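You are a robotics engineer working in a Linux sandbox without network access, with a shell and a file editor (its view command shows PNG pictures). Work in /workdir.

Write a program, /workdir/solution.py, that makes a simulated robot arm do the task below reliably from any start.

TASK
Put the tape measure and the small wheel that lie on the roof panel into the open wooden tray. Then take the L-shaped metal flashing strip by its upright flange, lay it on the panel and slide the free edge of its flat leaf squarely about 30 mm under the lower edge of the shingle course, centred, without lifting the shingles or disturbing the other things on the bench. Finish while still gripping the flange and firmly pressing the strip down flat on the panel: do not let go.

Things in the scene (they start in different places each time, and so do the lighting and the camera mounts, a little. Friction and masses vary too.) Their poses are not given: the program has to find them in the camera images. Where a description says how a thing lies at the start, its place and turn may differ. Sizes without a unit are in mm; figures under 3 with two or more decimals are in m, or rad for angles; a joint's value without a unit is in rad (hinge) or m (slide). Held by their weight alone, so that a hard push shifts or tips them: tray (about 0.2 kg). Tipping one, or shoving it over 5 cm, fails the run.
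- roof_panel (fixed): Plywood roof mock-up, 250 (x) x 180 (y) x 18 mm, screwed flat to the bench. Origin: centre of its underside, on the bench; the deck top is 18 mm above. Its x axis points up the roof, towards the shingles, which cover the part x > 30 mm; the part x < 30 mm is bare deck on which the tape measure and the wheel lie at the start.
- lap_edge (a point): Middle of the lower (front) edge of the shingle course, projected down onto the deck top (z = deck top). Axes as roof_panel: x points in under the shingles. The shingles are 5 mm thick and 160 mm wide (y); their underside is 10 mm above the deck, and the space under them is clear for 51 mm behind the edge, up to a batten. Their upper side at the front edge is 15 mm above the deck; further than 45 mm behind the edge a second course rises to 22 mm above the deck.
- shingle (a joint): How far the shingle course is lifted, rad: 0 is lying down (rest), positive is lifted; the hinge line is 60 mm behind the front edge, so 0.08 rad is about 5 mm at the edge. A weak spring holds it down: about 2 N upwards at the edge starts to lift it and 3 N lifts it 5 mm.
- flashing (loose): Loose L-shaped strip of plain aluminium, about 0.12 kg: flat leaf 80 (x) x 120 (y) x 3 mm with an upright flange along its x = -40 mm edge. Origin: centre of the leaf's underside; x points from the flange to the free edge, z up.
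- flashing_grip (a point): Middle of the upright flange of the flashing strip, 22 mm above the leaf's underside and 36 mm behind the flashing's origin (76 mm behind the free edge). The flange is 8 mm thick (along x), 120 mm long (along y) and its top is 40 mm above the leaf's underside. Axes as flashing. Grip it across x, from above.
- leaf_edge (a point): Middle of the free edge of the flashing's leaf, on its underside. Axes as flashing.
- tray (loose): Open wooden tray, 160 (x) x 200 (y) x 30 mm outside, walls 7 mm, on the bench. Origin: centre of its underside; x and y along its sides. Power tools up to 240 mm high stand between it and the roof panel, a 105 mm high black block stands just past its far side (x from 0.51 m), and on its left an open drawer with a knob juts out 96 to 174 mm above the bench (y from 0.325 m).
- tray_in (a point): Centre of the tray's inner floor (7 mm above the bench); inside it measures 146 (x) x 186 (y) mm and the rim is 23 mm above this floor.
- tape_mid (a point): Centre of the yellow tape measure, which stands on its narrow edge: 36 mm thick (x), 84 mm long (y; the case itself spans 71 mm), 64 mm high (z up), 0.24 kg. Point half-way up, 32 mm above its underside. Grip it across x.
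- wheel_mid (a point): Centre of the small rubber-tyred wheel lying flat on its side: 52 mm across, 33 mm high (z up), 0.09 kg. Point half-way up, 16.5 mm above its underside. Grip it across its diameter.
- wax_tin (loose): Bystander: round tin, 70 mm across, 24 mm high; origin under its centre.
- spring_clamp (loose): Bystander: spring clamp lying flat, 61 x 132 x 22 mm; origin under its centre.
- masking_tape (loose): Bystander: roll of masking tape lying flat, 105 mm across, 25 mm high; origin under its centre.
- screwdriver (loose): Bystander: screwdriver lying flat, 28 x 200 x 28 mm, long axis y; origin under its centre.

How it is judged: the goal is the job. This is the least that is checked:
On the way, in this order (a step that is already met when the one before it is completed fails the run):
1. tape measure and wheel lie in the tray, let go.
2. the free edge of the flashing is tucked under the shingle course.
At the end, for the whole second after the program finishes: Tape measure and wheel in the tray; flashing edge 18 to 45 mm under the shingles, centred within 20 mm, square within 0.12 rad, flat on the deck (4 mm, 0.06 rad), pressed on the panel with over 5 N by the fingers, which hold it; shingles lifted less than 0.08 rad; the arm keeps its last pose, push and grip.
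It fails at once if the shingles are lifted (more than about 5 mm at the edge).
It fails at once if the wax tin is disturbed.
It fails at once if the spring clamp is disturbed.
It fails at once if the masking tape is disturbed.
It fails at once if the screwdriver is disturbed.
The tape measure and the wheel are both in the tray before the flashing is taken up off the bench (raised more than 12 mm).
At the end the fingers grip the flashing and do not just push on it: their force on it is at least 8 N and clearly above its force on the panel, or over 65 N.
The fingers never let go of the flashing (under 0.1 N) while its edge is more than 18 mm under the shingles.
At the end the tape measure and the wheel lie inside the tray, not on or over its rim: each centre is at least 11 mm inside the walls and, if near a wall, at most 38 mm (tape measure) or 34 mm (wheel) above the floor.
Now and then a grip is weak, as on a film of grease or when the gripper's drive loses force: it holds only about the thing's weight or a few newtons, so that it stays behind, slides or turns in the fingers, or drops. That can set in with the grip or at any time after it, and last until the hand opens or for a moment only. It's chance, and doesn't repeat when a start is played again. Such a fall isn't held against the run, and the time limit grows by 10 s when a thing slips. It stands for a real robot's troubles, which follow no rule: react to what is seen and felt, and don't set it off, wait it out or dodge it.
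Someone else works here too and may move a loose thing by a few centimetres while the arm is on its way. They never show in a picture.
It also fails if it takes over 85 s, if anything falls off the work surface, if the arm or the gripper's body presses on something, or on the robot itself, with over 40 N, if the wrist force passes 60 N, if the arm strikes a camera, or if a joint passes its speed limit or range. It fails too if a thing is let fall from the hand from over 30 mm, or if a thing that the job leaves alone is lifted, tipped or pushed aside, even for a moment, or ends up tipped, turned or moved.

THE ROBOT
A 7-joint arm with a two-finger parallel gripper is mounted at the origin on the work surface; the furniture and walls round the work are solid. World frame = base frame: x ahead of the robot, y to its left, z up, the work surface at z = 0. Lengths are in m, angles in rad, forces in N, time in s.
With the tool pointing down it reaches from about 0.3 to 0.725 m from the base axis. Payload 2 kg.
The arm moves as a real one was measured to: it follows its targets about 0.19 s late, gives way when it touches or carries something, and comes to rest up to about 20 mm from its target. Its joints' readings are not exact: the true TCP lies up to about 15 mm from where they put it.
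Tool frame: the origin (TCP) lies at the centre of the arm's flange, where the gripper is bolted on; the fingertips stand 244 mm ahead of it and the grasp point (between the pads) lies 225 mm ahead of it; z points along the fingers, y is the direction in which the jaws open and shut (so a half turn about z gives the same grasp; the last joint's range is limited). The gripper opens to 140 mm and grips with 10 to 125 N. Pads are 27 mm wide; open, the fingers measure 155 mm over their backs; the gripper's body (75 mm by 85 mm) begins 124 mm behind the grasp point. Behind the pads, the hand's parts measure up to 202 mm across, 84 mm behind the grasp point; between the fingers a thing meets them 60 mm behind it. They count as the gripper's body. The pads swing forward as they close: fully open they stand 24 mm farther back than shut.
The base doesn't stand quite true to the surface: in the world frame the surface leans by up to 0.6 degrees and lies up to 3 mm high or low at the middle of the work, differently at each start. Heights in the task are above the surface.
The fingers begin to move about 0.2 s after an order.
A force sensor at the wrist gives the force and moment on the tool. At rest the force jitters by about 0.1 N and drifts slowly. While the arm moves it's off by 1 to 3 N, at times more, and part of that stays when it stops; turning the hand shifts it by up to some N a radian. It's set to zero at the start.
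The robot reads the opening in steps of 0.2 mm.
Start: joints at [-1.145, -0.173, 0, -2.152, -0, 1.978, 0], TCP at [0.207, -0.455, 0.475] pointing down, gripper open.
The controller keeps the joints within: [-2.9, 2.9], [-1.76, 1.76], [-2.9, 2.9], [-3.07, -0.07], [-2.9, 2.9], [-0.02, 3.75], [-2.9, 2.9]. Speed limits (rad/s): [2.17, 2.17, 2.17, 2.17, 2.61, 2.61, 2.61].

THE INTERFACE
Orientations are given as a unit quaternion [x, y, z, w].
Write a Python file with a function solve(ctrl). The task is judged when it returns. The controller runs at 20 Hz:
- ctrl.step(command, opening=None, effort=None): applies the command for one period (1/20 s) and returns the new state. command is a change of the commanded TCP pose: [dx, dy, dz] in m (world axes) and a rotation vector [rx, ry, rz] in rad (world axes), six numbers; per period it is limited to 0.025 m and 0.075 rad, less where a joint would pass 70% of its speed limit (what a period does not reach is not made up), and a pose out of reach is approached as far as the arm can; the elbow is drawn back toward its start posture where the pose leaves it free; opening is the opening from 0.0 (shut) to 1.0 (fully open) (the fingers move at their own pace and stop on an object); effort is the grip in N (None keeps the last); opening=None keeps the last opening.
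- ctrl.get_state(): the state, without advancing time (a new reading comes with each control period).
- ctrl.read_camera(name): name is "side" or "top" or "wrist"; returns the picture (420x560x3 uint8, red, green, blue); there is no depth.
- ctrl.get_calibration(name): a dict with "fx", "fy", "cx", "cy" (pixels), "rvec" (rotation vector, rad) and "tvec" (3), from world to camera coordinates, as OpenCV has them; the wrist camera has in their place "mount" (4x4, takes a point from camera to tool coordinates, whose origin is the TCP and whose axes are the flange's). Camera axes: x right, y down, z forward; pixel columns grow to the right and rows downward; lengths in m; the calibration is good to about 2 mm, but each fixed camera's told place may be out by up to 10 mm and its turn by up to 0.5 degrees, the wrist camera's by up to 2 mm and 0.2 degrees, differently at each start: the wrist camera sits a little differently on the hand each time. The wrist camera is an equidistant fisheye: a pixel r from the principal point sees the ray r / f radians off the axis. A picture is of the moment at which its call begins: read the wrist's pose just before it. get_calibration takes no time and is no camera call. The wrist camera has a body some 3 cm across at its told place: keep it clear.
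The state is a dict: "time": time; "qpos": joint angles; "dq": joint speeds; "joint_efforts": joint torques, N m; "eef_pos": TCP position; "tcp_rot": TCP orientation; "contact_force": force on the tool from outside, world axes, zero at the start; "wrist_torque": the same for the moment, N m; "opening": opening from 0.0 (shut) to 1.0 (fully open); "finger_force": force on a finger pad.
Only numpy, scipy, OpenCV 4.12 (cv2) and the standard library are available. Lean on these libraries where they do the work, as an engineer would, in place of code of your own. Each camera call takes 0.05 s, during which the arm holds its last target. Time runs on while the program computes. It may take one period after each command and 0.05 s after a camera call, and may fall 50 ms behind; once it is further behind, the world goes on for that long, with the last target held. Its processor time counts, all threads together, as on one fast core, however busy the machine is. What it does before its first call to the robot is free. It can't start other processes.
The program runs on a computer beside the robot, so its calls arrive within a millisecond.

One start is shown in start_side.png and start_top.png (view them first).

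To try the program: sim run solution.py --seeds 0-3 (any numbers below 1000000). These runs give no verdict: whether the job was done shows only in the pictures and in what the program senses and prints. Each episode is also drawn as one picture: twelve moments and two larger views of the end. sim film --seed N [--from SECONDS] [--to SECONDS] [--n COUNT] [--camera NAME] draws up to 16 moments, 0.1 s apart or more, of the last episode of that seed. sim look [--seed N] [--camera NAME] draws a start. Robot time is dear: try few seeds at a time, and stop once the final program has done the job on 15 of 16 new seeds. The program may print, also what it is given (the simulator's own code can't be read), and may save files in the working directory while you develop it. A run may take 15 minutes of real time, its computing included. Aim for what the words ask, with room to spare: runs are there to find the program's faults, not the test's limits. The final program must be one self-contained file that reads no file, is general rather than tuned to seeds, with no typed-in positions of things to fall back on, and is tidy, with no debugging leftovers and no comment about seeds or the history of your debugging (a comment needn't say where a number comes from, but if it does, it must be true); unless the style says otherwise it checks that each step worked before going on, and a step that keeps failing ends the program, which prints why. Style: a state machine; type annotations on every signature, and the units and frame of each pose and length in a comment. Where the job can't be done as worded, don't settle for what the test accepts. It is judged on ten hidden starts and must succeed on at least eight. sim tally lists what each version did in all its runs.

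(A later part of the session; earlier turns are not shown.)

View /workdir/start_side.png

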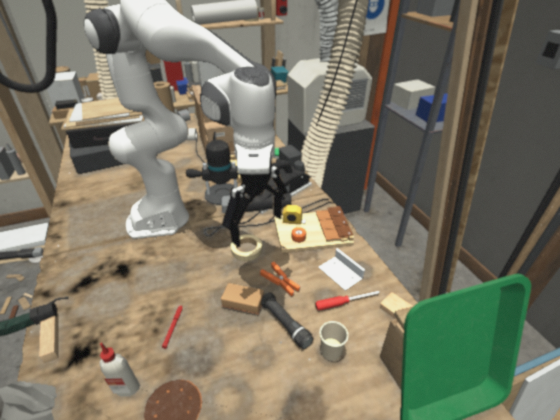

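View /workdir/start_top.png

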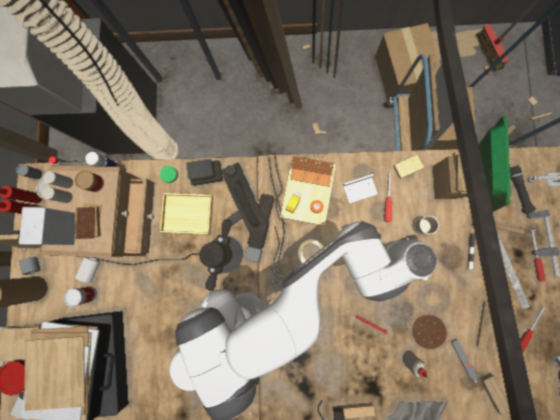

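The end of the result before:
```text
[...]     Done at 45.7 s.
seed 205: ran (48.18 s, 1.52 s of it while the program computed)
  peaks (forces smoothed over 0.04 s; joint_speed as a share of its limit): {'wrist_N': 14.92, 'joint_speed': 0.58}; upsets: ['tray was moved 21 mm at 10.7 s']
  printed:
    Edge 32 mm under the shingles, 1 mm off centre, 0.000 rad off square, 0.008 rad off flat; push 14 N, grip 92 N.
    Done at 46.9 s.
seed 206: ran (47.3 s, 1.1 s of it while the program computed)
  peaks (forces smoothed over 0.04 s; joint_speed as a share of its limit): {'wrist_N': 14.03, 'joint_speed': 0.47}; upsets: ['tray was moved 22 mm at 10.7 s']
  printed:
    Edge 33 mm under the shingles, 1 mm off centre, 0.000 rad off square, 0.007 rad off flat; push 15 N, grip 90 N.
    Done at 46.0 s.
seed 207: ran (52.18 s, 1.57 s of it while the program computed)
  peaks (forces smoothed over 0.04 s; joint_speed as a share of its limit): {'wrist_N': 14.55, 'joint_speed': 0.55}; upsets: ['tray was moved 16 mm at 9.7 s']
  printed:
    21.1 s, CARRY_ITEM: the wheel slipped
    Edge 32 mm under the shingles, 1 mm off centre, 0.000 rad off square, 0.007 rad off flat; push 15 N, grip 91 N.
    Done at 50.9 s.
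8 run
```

```bash
cd /workdir; sim run solution.py --seeds 208-215 | grep -v drawn; cat > fin.py <<'E'
import cv2,glob,numpy as np,subprocess,sys
rows=[]
for s in range(int(sys.argv[1]),int(sys.argv[1])+8):
    f=sorted(glob.glob(f'pics/film_*_{s}.png'))[-1]; x=cv2.imread(f)
    z=lambda a,w:cv2.resize(a,(w,260),interpolation=cv2.INTER_CUBIC)
    a=z(x[105:170,135:225],330); b=z(x[450+105:450+170,1035:1125],330); x=x[675:]
    r=np.hstack([z(x[120:330,120:420],330),z(x[180:280,750:880],330)]); cv2.putText(r,str(s),(5,20),0,.7,(0,0,255),2)
    rows.append(np.hstack([r[:,:330],r[:,350:610],a[:,:280],b[:,:280]]))
cv2.imwrite(sys.argv[2],np.vstack([np.hstack(rows[i:i+2]) for i in range(0,8,2)]))
E
python3 fin.py 200 m1.png; python3 fin.py 208 m2.png
```

View /workdir/m1.png

View /workdir/m2.png

```text
seed 208: ran (47.13 s, 1.63 s of it while the program computed)
  peaks (forces smoothed over 0.04 s; joint_speed as a share of its limit): {'wrist_N': 13.8, 'joint_speed': 0.46}
  printed:
    Edge 32 mm under the shingles, 1 mm off centre, 0.001 rad off square, 0.009 rad off flat; push 14 N, grip 92 N.
    Done at 45.8 s.
seed 209: ran (48.74 s, 1.29 s of it while the program computed)
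  peaks (forces smoothed over 0.04 s; joint_speed as a share of its limit): {'wrist_N': 14.65, 'joint_speed': 0.5}
  printed:
    Edge 32 mm under the shingles, 1 mm off centre, 0.000 rad off square, 0.007 rad off flat; push 15 N, grip 91 N.
    Done at 47.4 s.
seed 210: ran (61.03 s, 1.07 s of it while the program computed)
  peaks (forces smoothed over 0.04 s; joint_speed as a share of its limit): {'wrist_N': 14.83, 'joint_speed': 0.48}; upsets: ['tray was moved 23 mm at 10.4 s']
  printed:
    46.5 s, TUCK_STRIP: the strip has slipped
    Edge 32 mm under the shingles, 0 mm off centre, 0.001 rad off square, 0.008 rad off flat; push 15 N, grip 90 N.
    Done at 59.7 s.
seed 211: ran (56.89 s, 1.44 s of it while the program computed)
  peaks (forces smoothed over 0.04 s; joint_speed as a share of its limit): {'wrist_N': 14.33, 'joint_speed': 0.48}; upsets: ['tray was moved 22 mm at 19.4 s']
  printed:
    10.1 s, CARRY_ITEM: the tape measure slipped
    Edge 32 mm under the shingles, 1 mm off centre, 0.001 rad off square, 0.007 rad off flat; push 15 N, grip 91 N.
    Done at 55.6 s.
seed 212: ran (47.75 s, 1.5 s of it while the program computed)
  peaks (forces smoothed over 0.04 s; joint_speed as a share of its limit): {'wrist_N': 13.87, 'joint_speed': 0.49}
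  printed:
    Edge 32 mm under the shingles, 2 mm off centre, 0.000 rad off square, 0.008 rad off flat; push 14 N, grip 92 N.
    Done at 46.5 s.
seed 213: ran (56.72 s, 1.62 s of it while the program computed)
  peaks (forces smoothed over 0.04 s; joint_speed as a share of its limit): {'wrist_N': 15.1, 'joint_speed': 0.48}
  printed:
    10.2 s, CARRY_ITEM: the tape measure slipped
    Edge 32 mm under the shingles, 0 mm off centre, 0.000 rad off square, 0.008 rad off flat; push 15 N, grip 91 N.
    Done at 55.4 s.
seed 214: ran (47.29 s, 1.59 s of it while the program computed)
  peaks (forces smoothed over 0.04 s; joint_speed as a share of its limit): {'wrist_N': 14.59, 'joint_speed': 0.49}; upsets: ['tray was moved 24 mm at 10.2 s']
  printed:
    Edge 32 mm under the shingles, 2 mm off centre, 0.001 rad off square, 0.010 rad off flat; push 14 N, grip 91 N.
    Done at 46.0 s.
seed 215: ran (48.45 s, 1.55 s of it while the program computed)
  peaks (forces smoothed over 0.04 s; joint_speed as a share of its limit): {'wrist_N': 14.08, 'joint_speed': 0.5}; upsets: ['tray was moved 25 mm at 10.0 s']
  printed:
    Edge 32 mm under the shingles, 2 mm off centre, 0.002 rad off square, 0.008 rad off flat; push 14 N, grip 91 N.
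    Done at 47.1 s.
8 run
```

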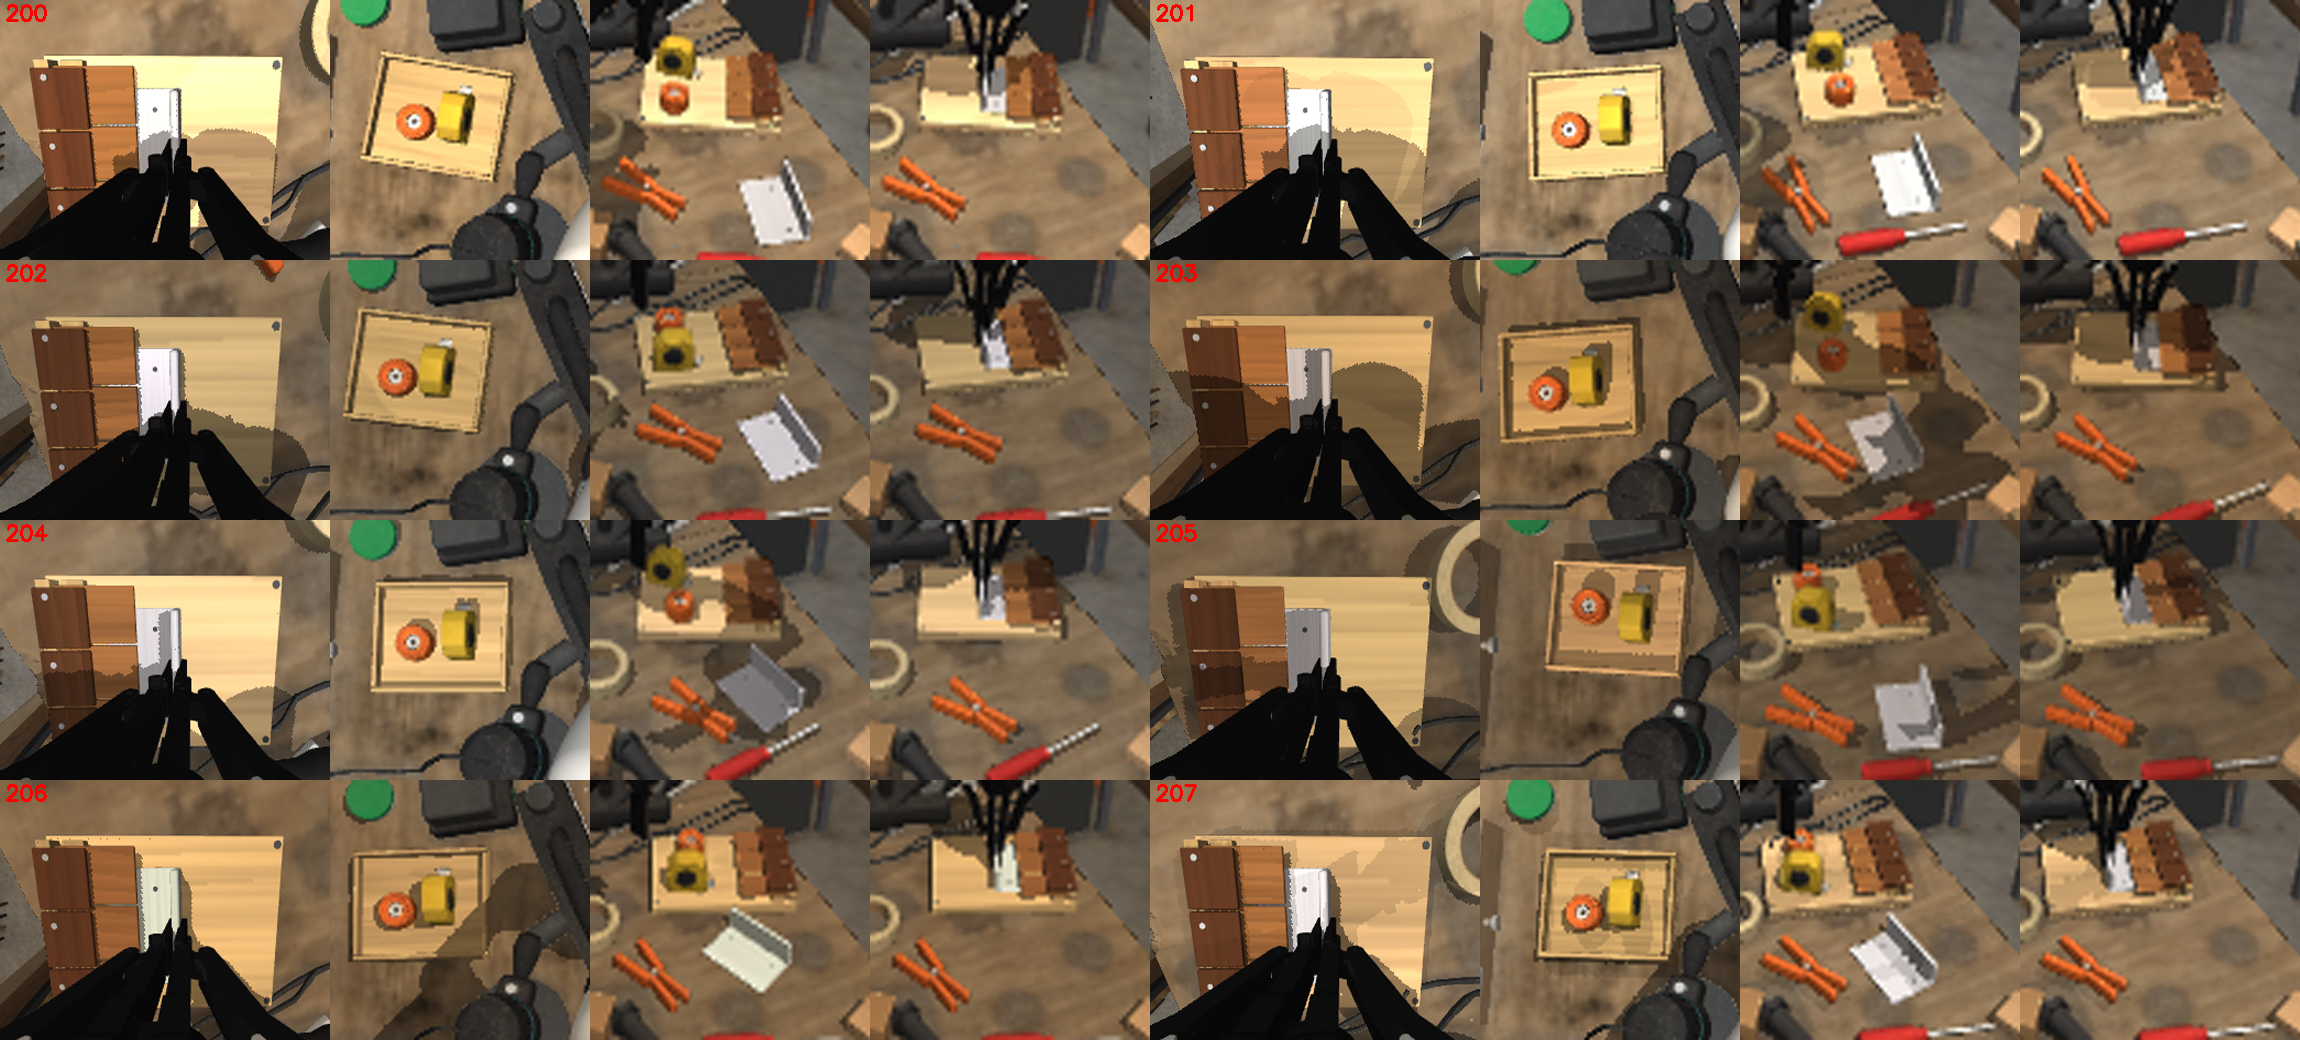

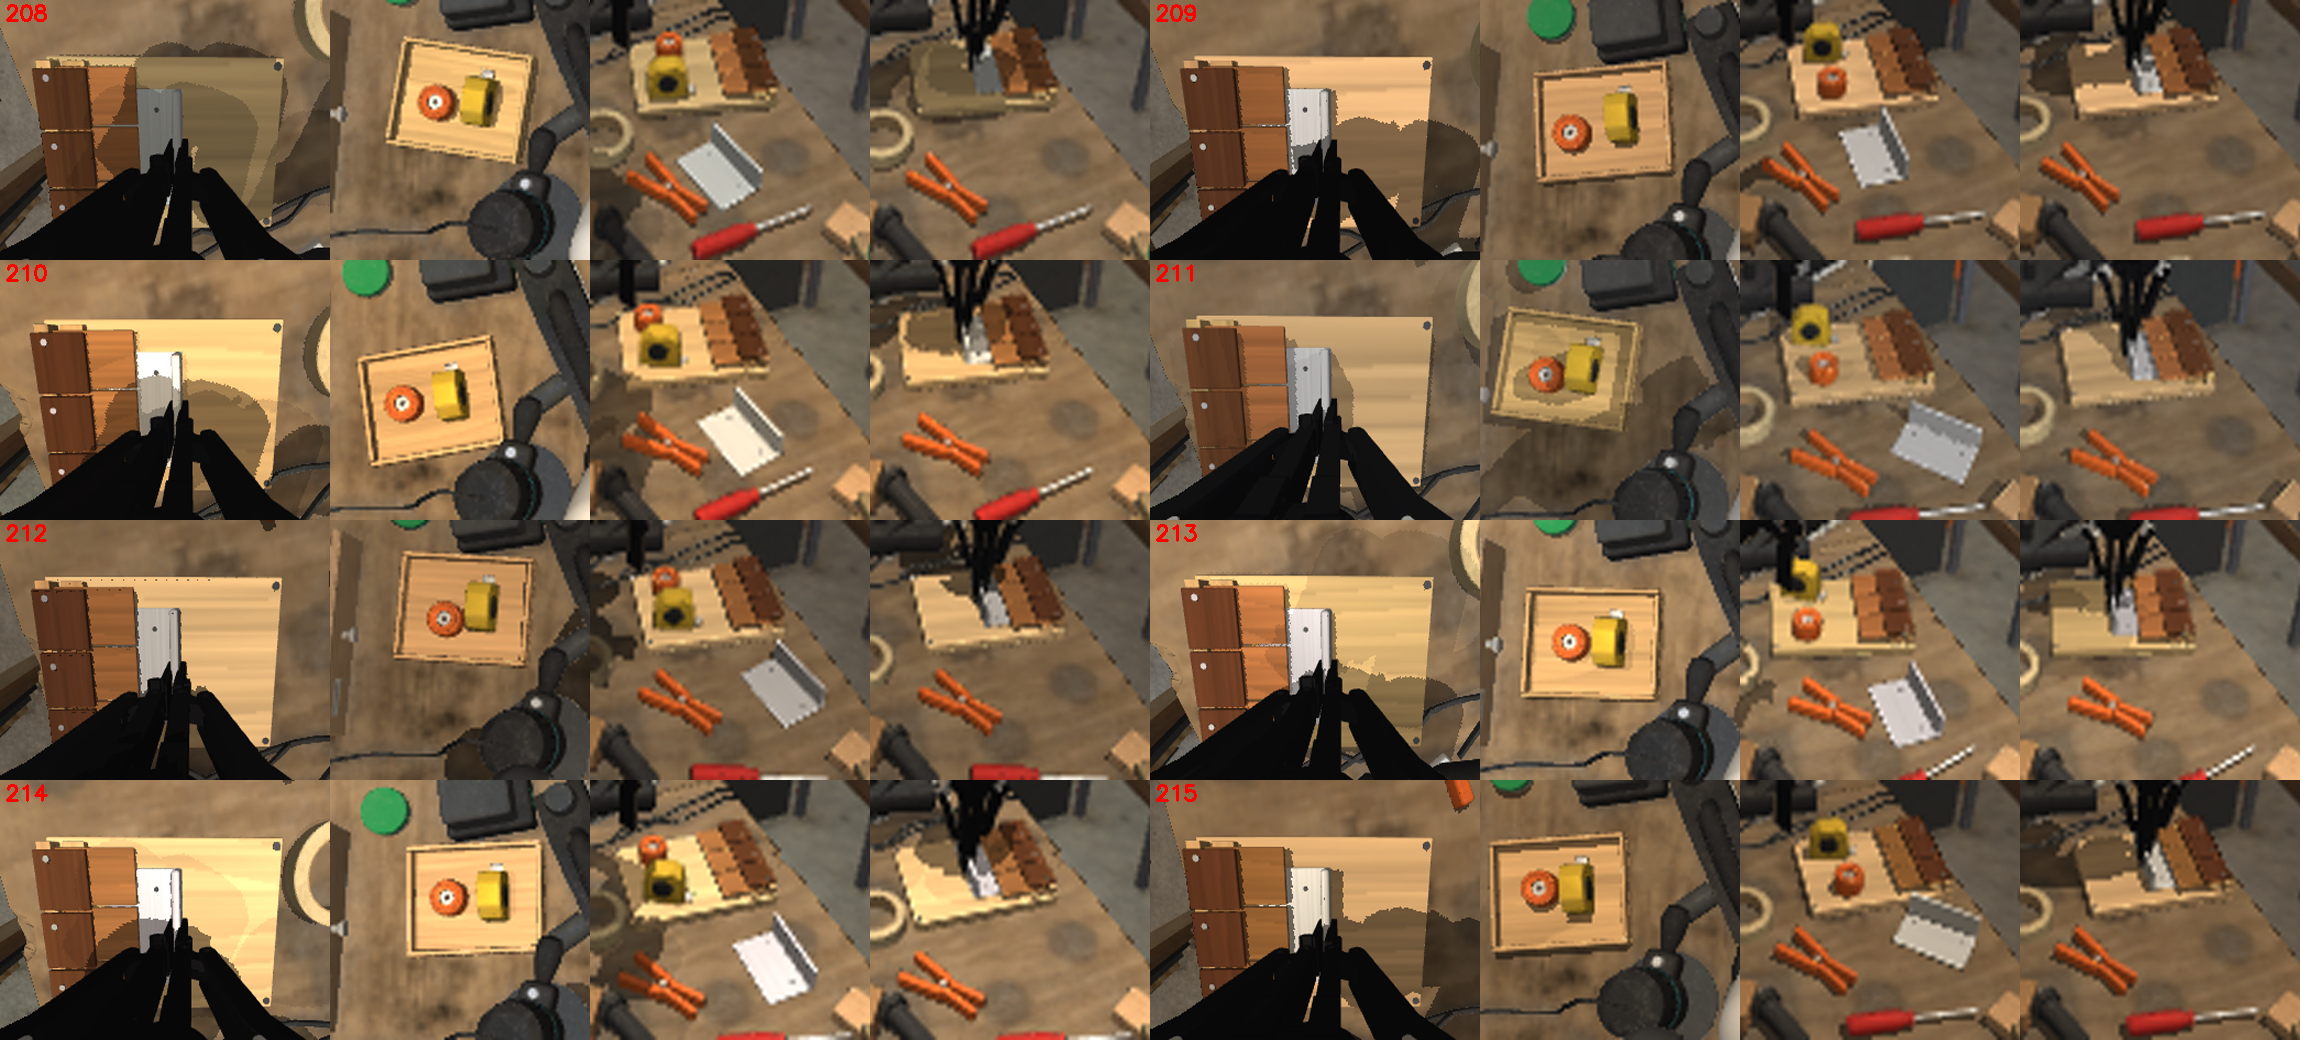

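```bash
cd /workdir; a=$(sim film --seed 211 --from 7.6 --to 10.4 --n 8 --camera wrist | awk '{print $NF}'); b=$(sim film --seed 213 --from 7.7 --to 10.5 --n 8 --camera wrist| awk '{print $NF}'); c=$(sim film --seed 201 --from 20.4 --to 23.2 --n 8 --camera wrist| awk '{print $NF}'); d=$(sim film --seed 210 --from 45.5 --to 50.5 --n 8 --camera wrist| awk '{print $NF}'); python3 - $a $b $c $d <<'E'
import cv2,sys,numpy as np,ast
i=[cv2.imread(f) for f in sys.argv[1:]]; print([x.shape for x in i]); cv2.imwrite('m1.png',np.vstack(i))
src=open('solution.py').read(); t=ast.parse(src)
for n in ast.walk(t):
    if isinstance(n,ast.FunctionDef) and (n.returns is None or any(a.annotation is None and a.arg!='self' for a in n.args.args+n.args.kwonlyargs)): print('unannotated',n.name)
import re
for name in re.findall(r'^([A-Z_, ]+) =',src,re.M)+re.findall(r'def (\w+)',src)+['copy','replace','Iterable','Callable','deque','product']:
    for x in name.split(','):
        if len(re.findall(r'\b'+x.strip()+r'\b',src,re.I))<2: print('unused',x)
print(re.findall(r'seed|debug|open\(|pickle',src,re.I))
E
sim tally | tail -20
```

View /workdir/m1.png

```text
[(900, 1200, 3), (900, 1200, 3), (900, 1200, 3), (900, 1200, 3)]
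[]
versions 1-5: 11 runs
version 6, dbg.py: 6 runs, on seeds 7-12; peak wrist force 15 N, highest fall 0 mm, largest shift of a thing to be left alone 0 mm
version 7, ia.py: 1 runs, on seeds 13; peak wrist force 7 N, highest fall 190 mm, largest shift of a thing to be left alone 0 mm
version 8, ib.py: 1 runs, on seeds 14; peak wrist force 13 N, highest fall 180 mm, largest shift of a thing to be left alone 0 mm
version 9, ic.py: 1 runs, on seeds 15; peak wrist force 12 N, highest fall 240 mm, largest shift of a thing to be left alone 0 mm
version 10, id.py: 1 runs, on seeds 16; peak wrist force 16 N, highest fall 219 mm, largest shift of a thing to be left alone 0 mm
version 11, ia.py: 1 runs, on seeds 13; peak wrist force 20 N, highest fall 68 mm, largest shift of a thing to be left alone 38 mm
version 12, ib.py: 1 runs, on seeds 14; peak wrist force 8 N, highest fall 898 mm, largest shift of a thing to be left alone 0 mm
version 13, ic.py: 1 runs, on seeds 15; peak wrist force 18 N, highest fall 127 mm, largest shift of a thing to be left alone 0 mm
version 14, dbg.py: 6 runs, on seeds 100-105; peak wrist force 15 N, highest fall 17 mm, largest shift of a thing to be left alone 0 mm
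version 15, w1.py: 1 runs, on seeds 106; peak wrist force 15 N, highest fall 0 mm, largest shift of a thing to be left alone 0 mm
version 16, w2.py: 1 runs, on seeds 107; peak wrist force 15 N, highest fall 0 mm, largest shift of a thing to be left alone 0 mm
version 17, solution.py as it stands: 16 runs, on seeds 200-215; peak wrist force 15 N, highest fall 0 mm, largest shift of a thing to be left alone 0 mm
```

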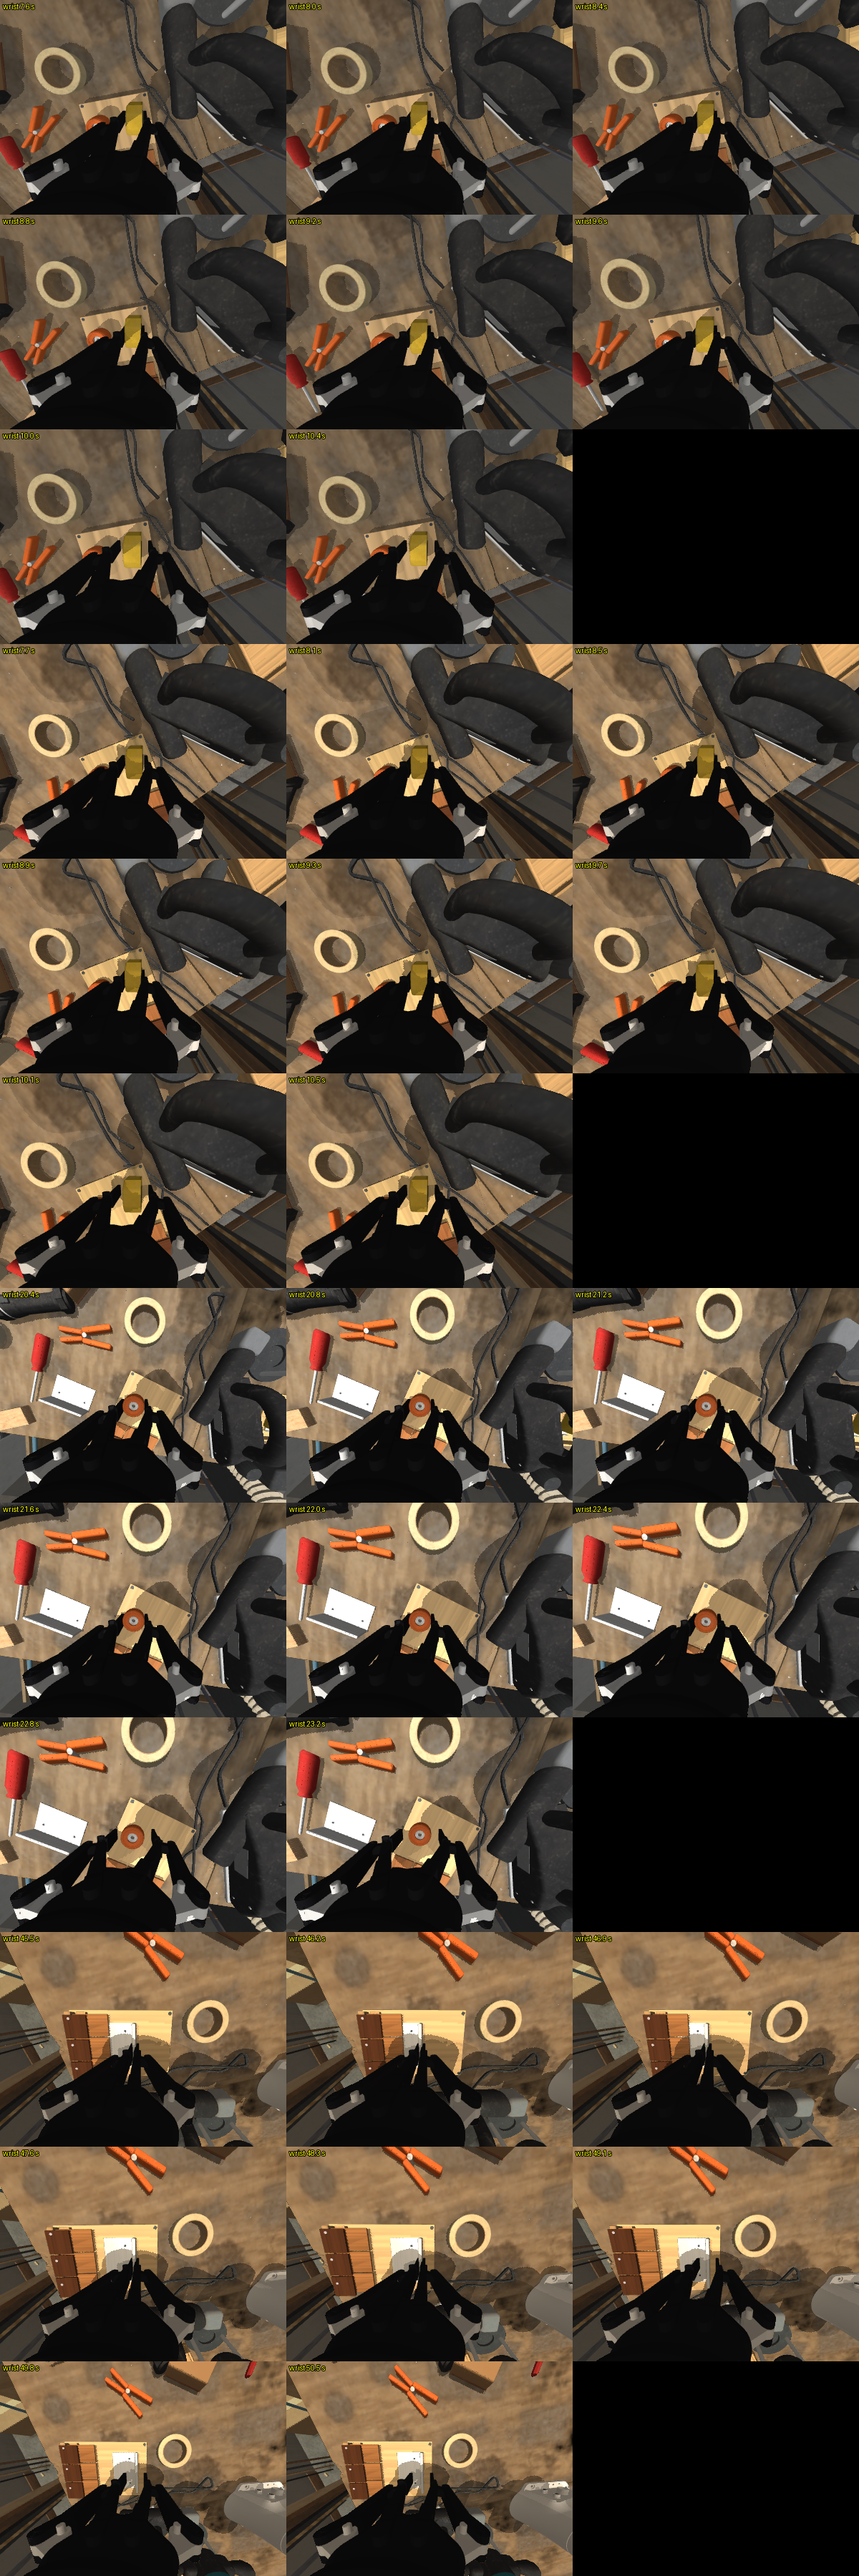

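```bash
cd /workdir; mkdir -p dev; for f in *; do case $f in solution.py|start_*.png|pics|dev) ;; *) mv $f dev/;; esac; done; ls; sim tally | tail -1
```

```text
dev
pics
solution.py
start_side.png
start_top.png
version 17, solution.py as it stands: 16 runs, on seeds 200-215; peak wrist force 15 N, highest fall 0 mm, largest shift of a thing to be left alone 0 mm
```

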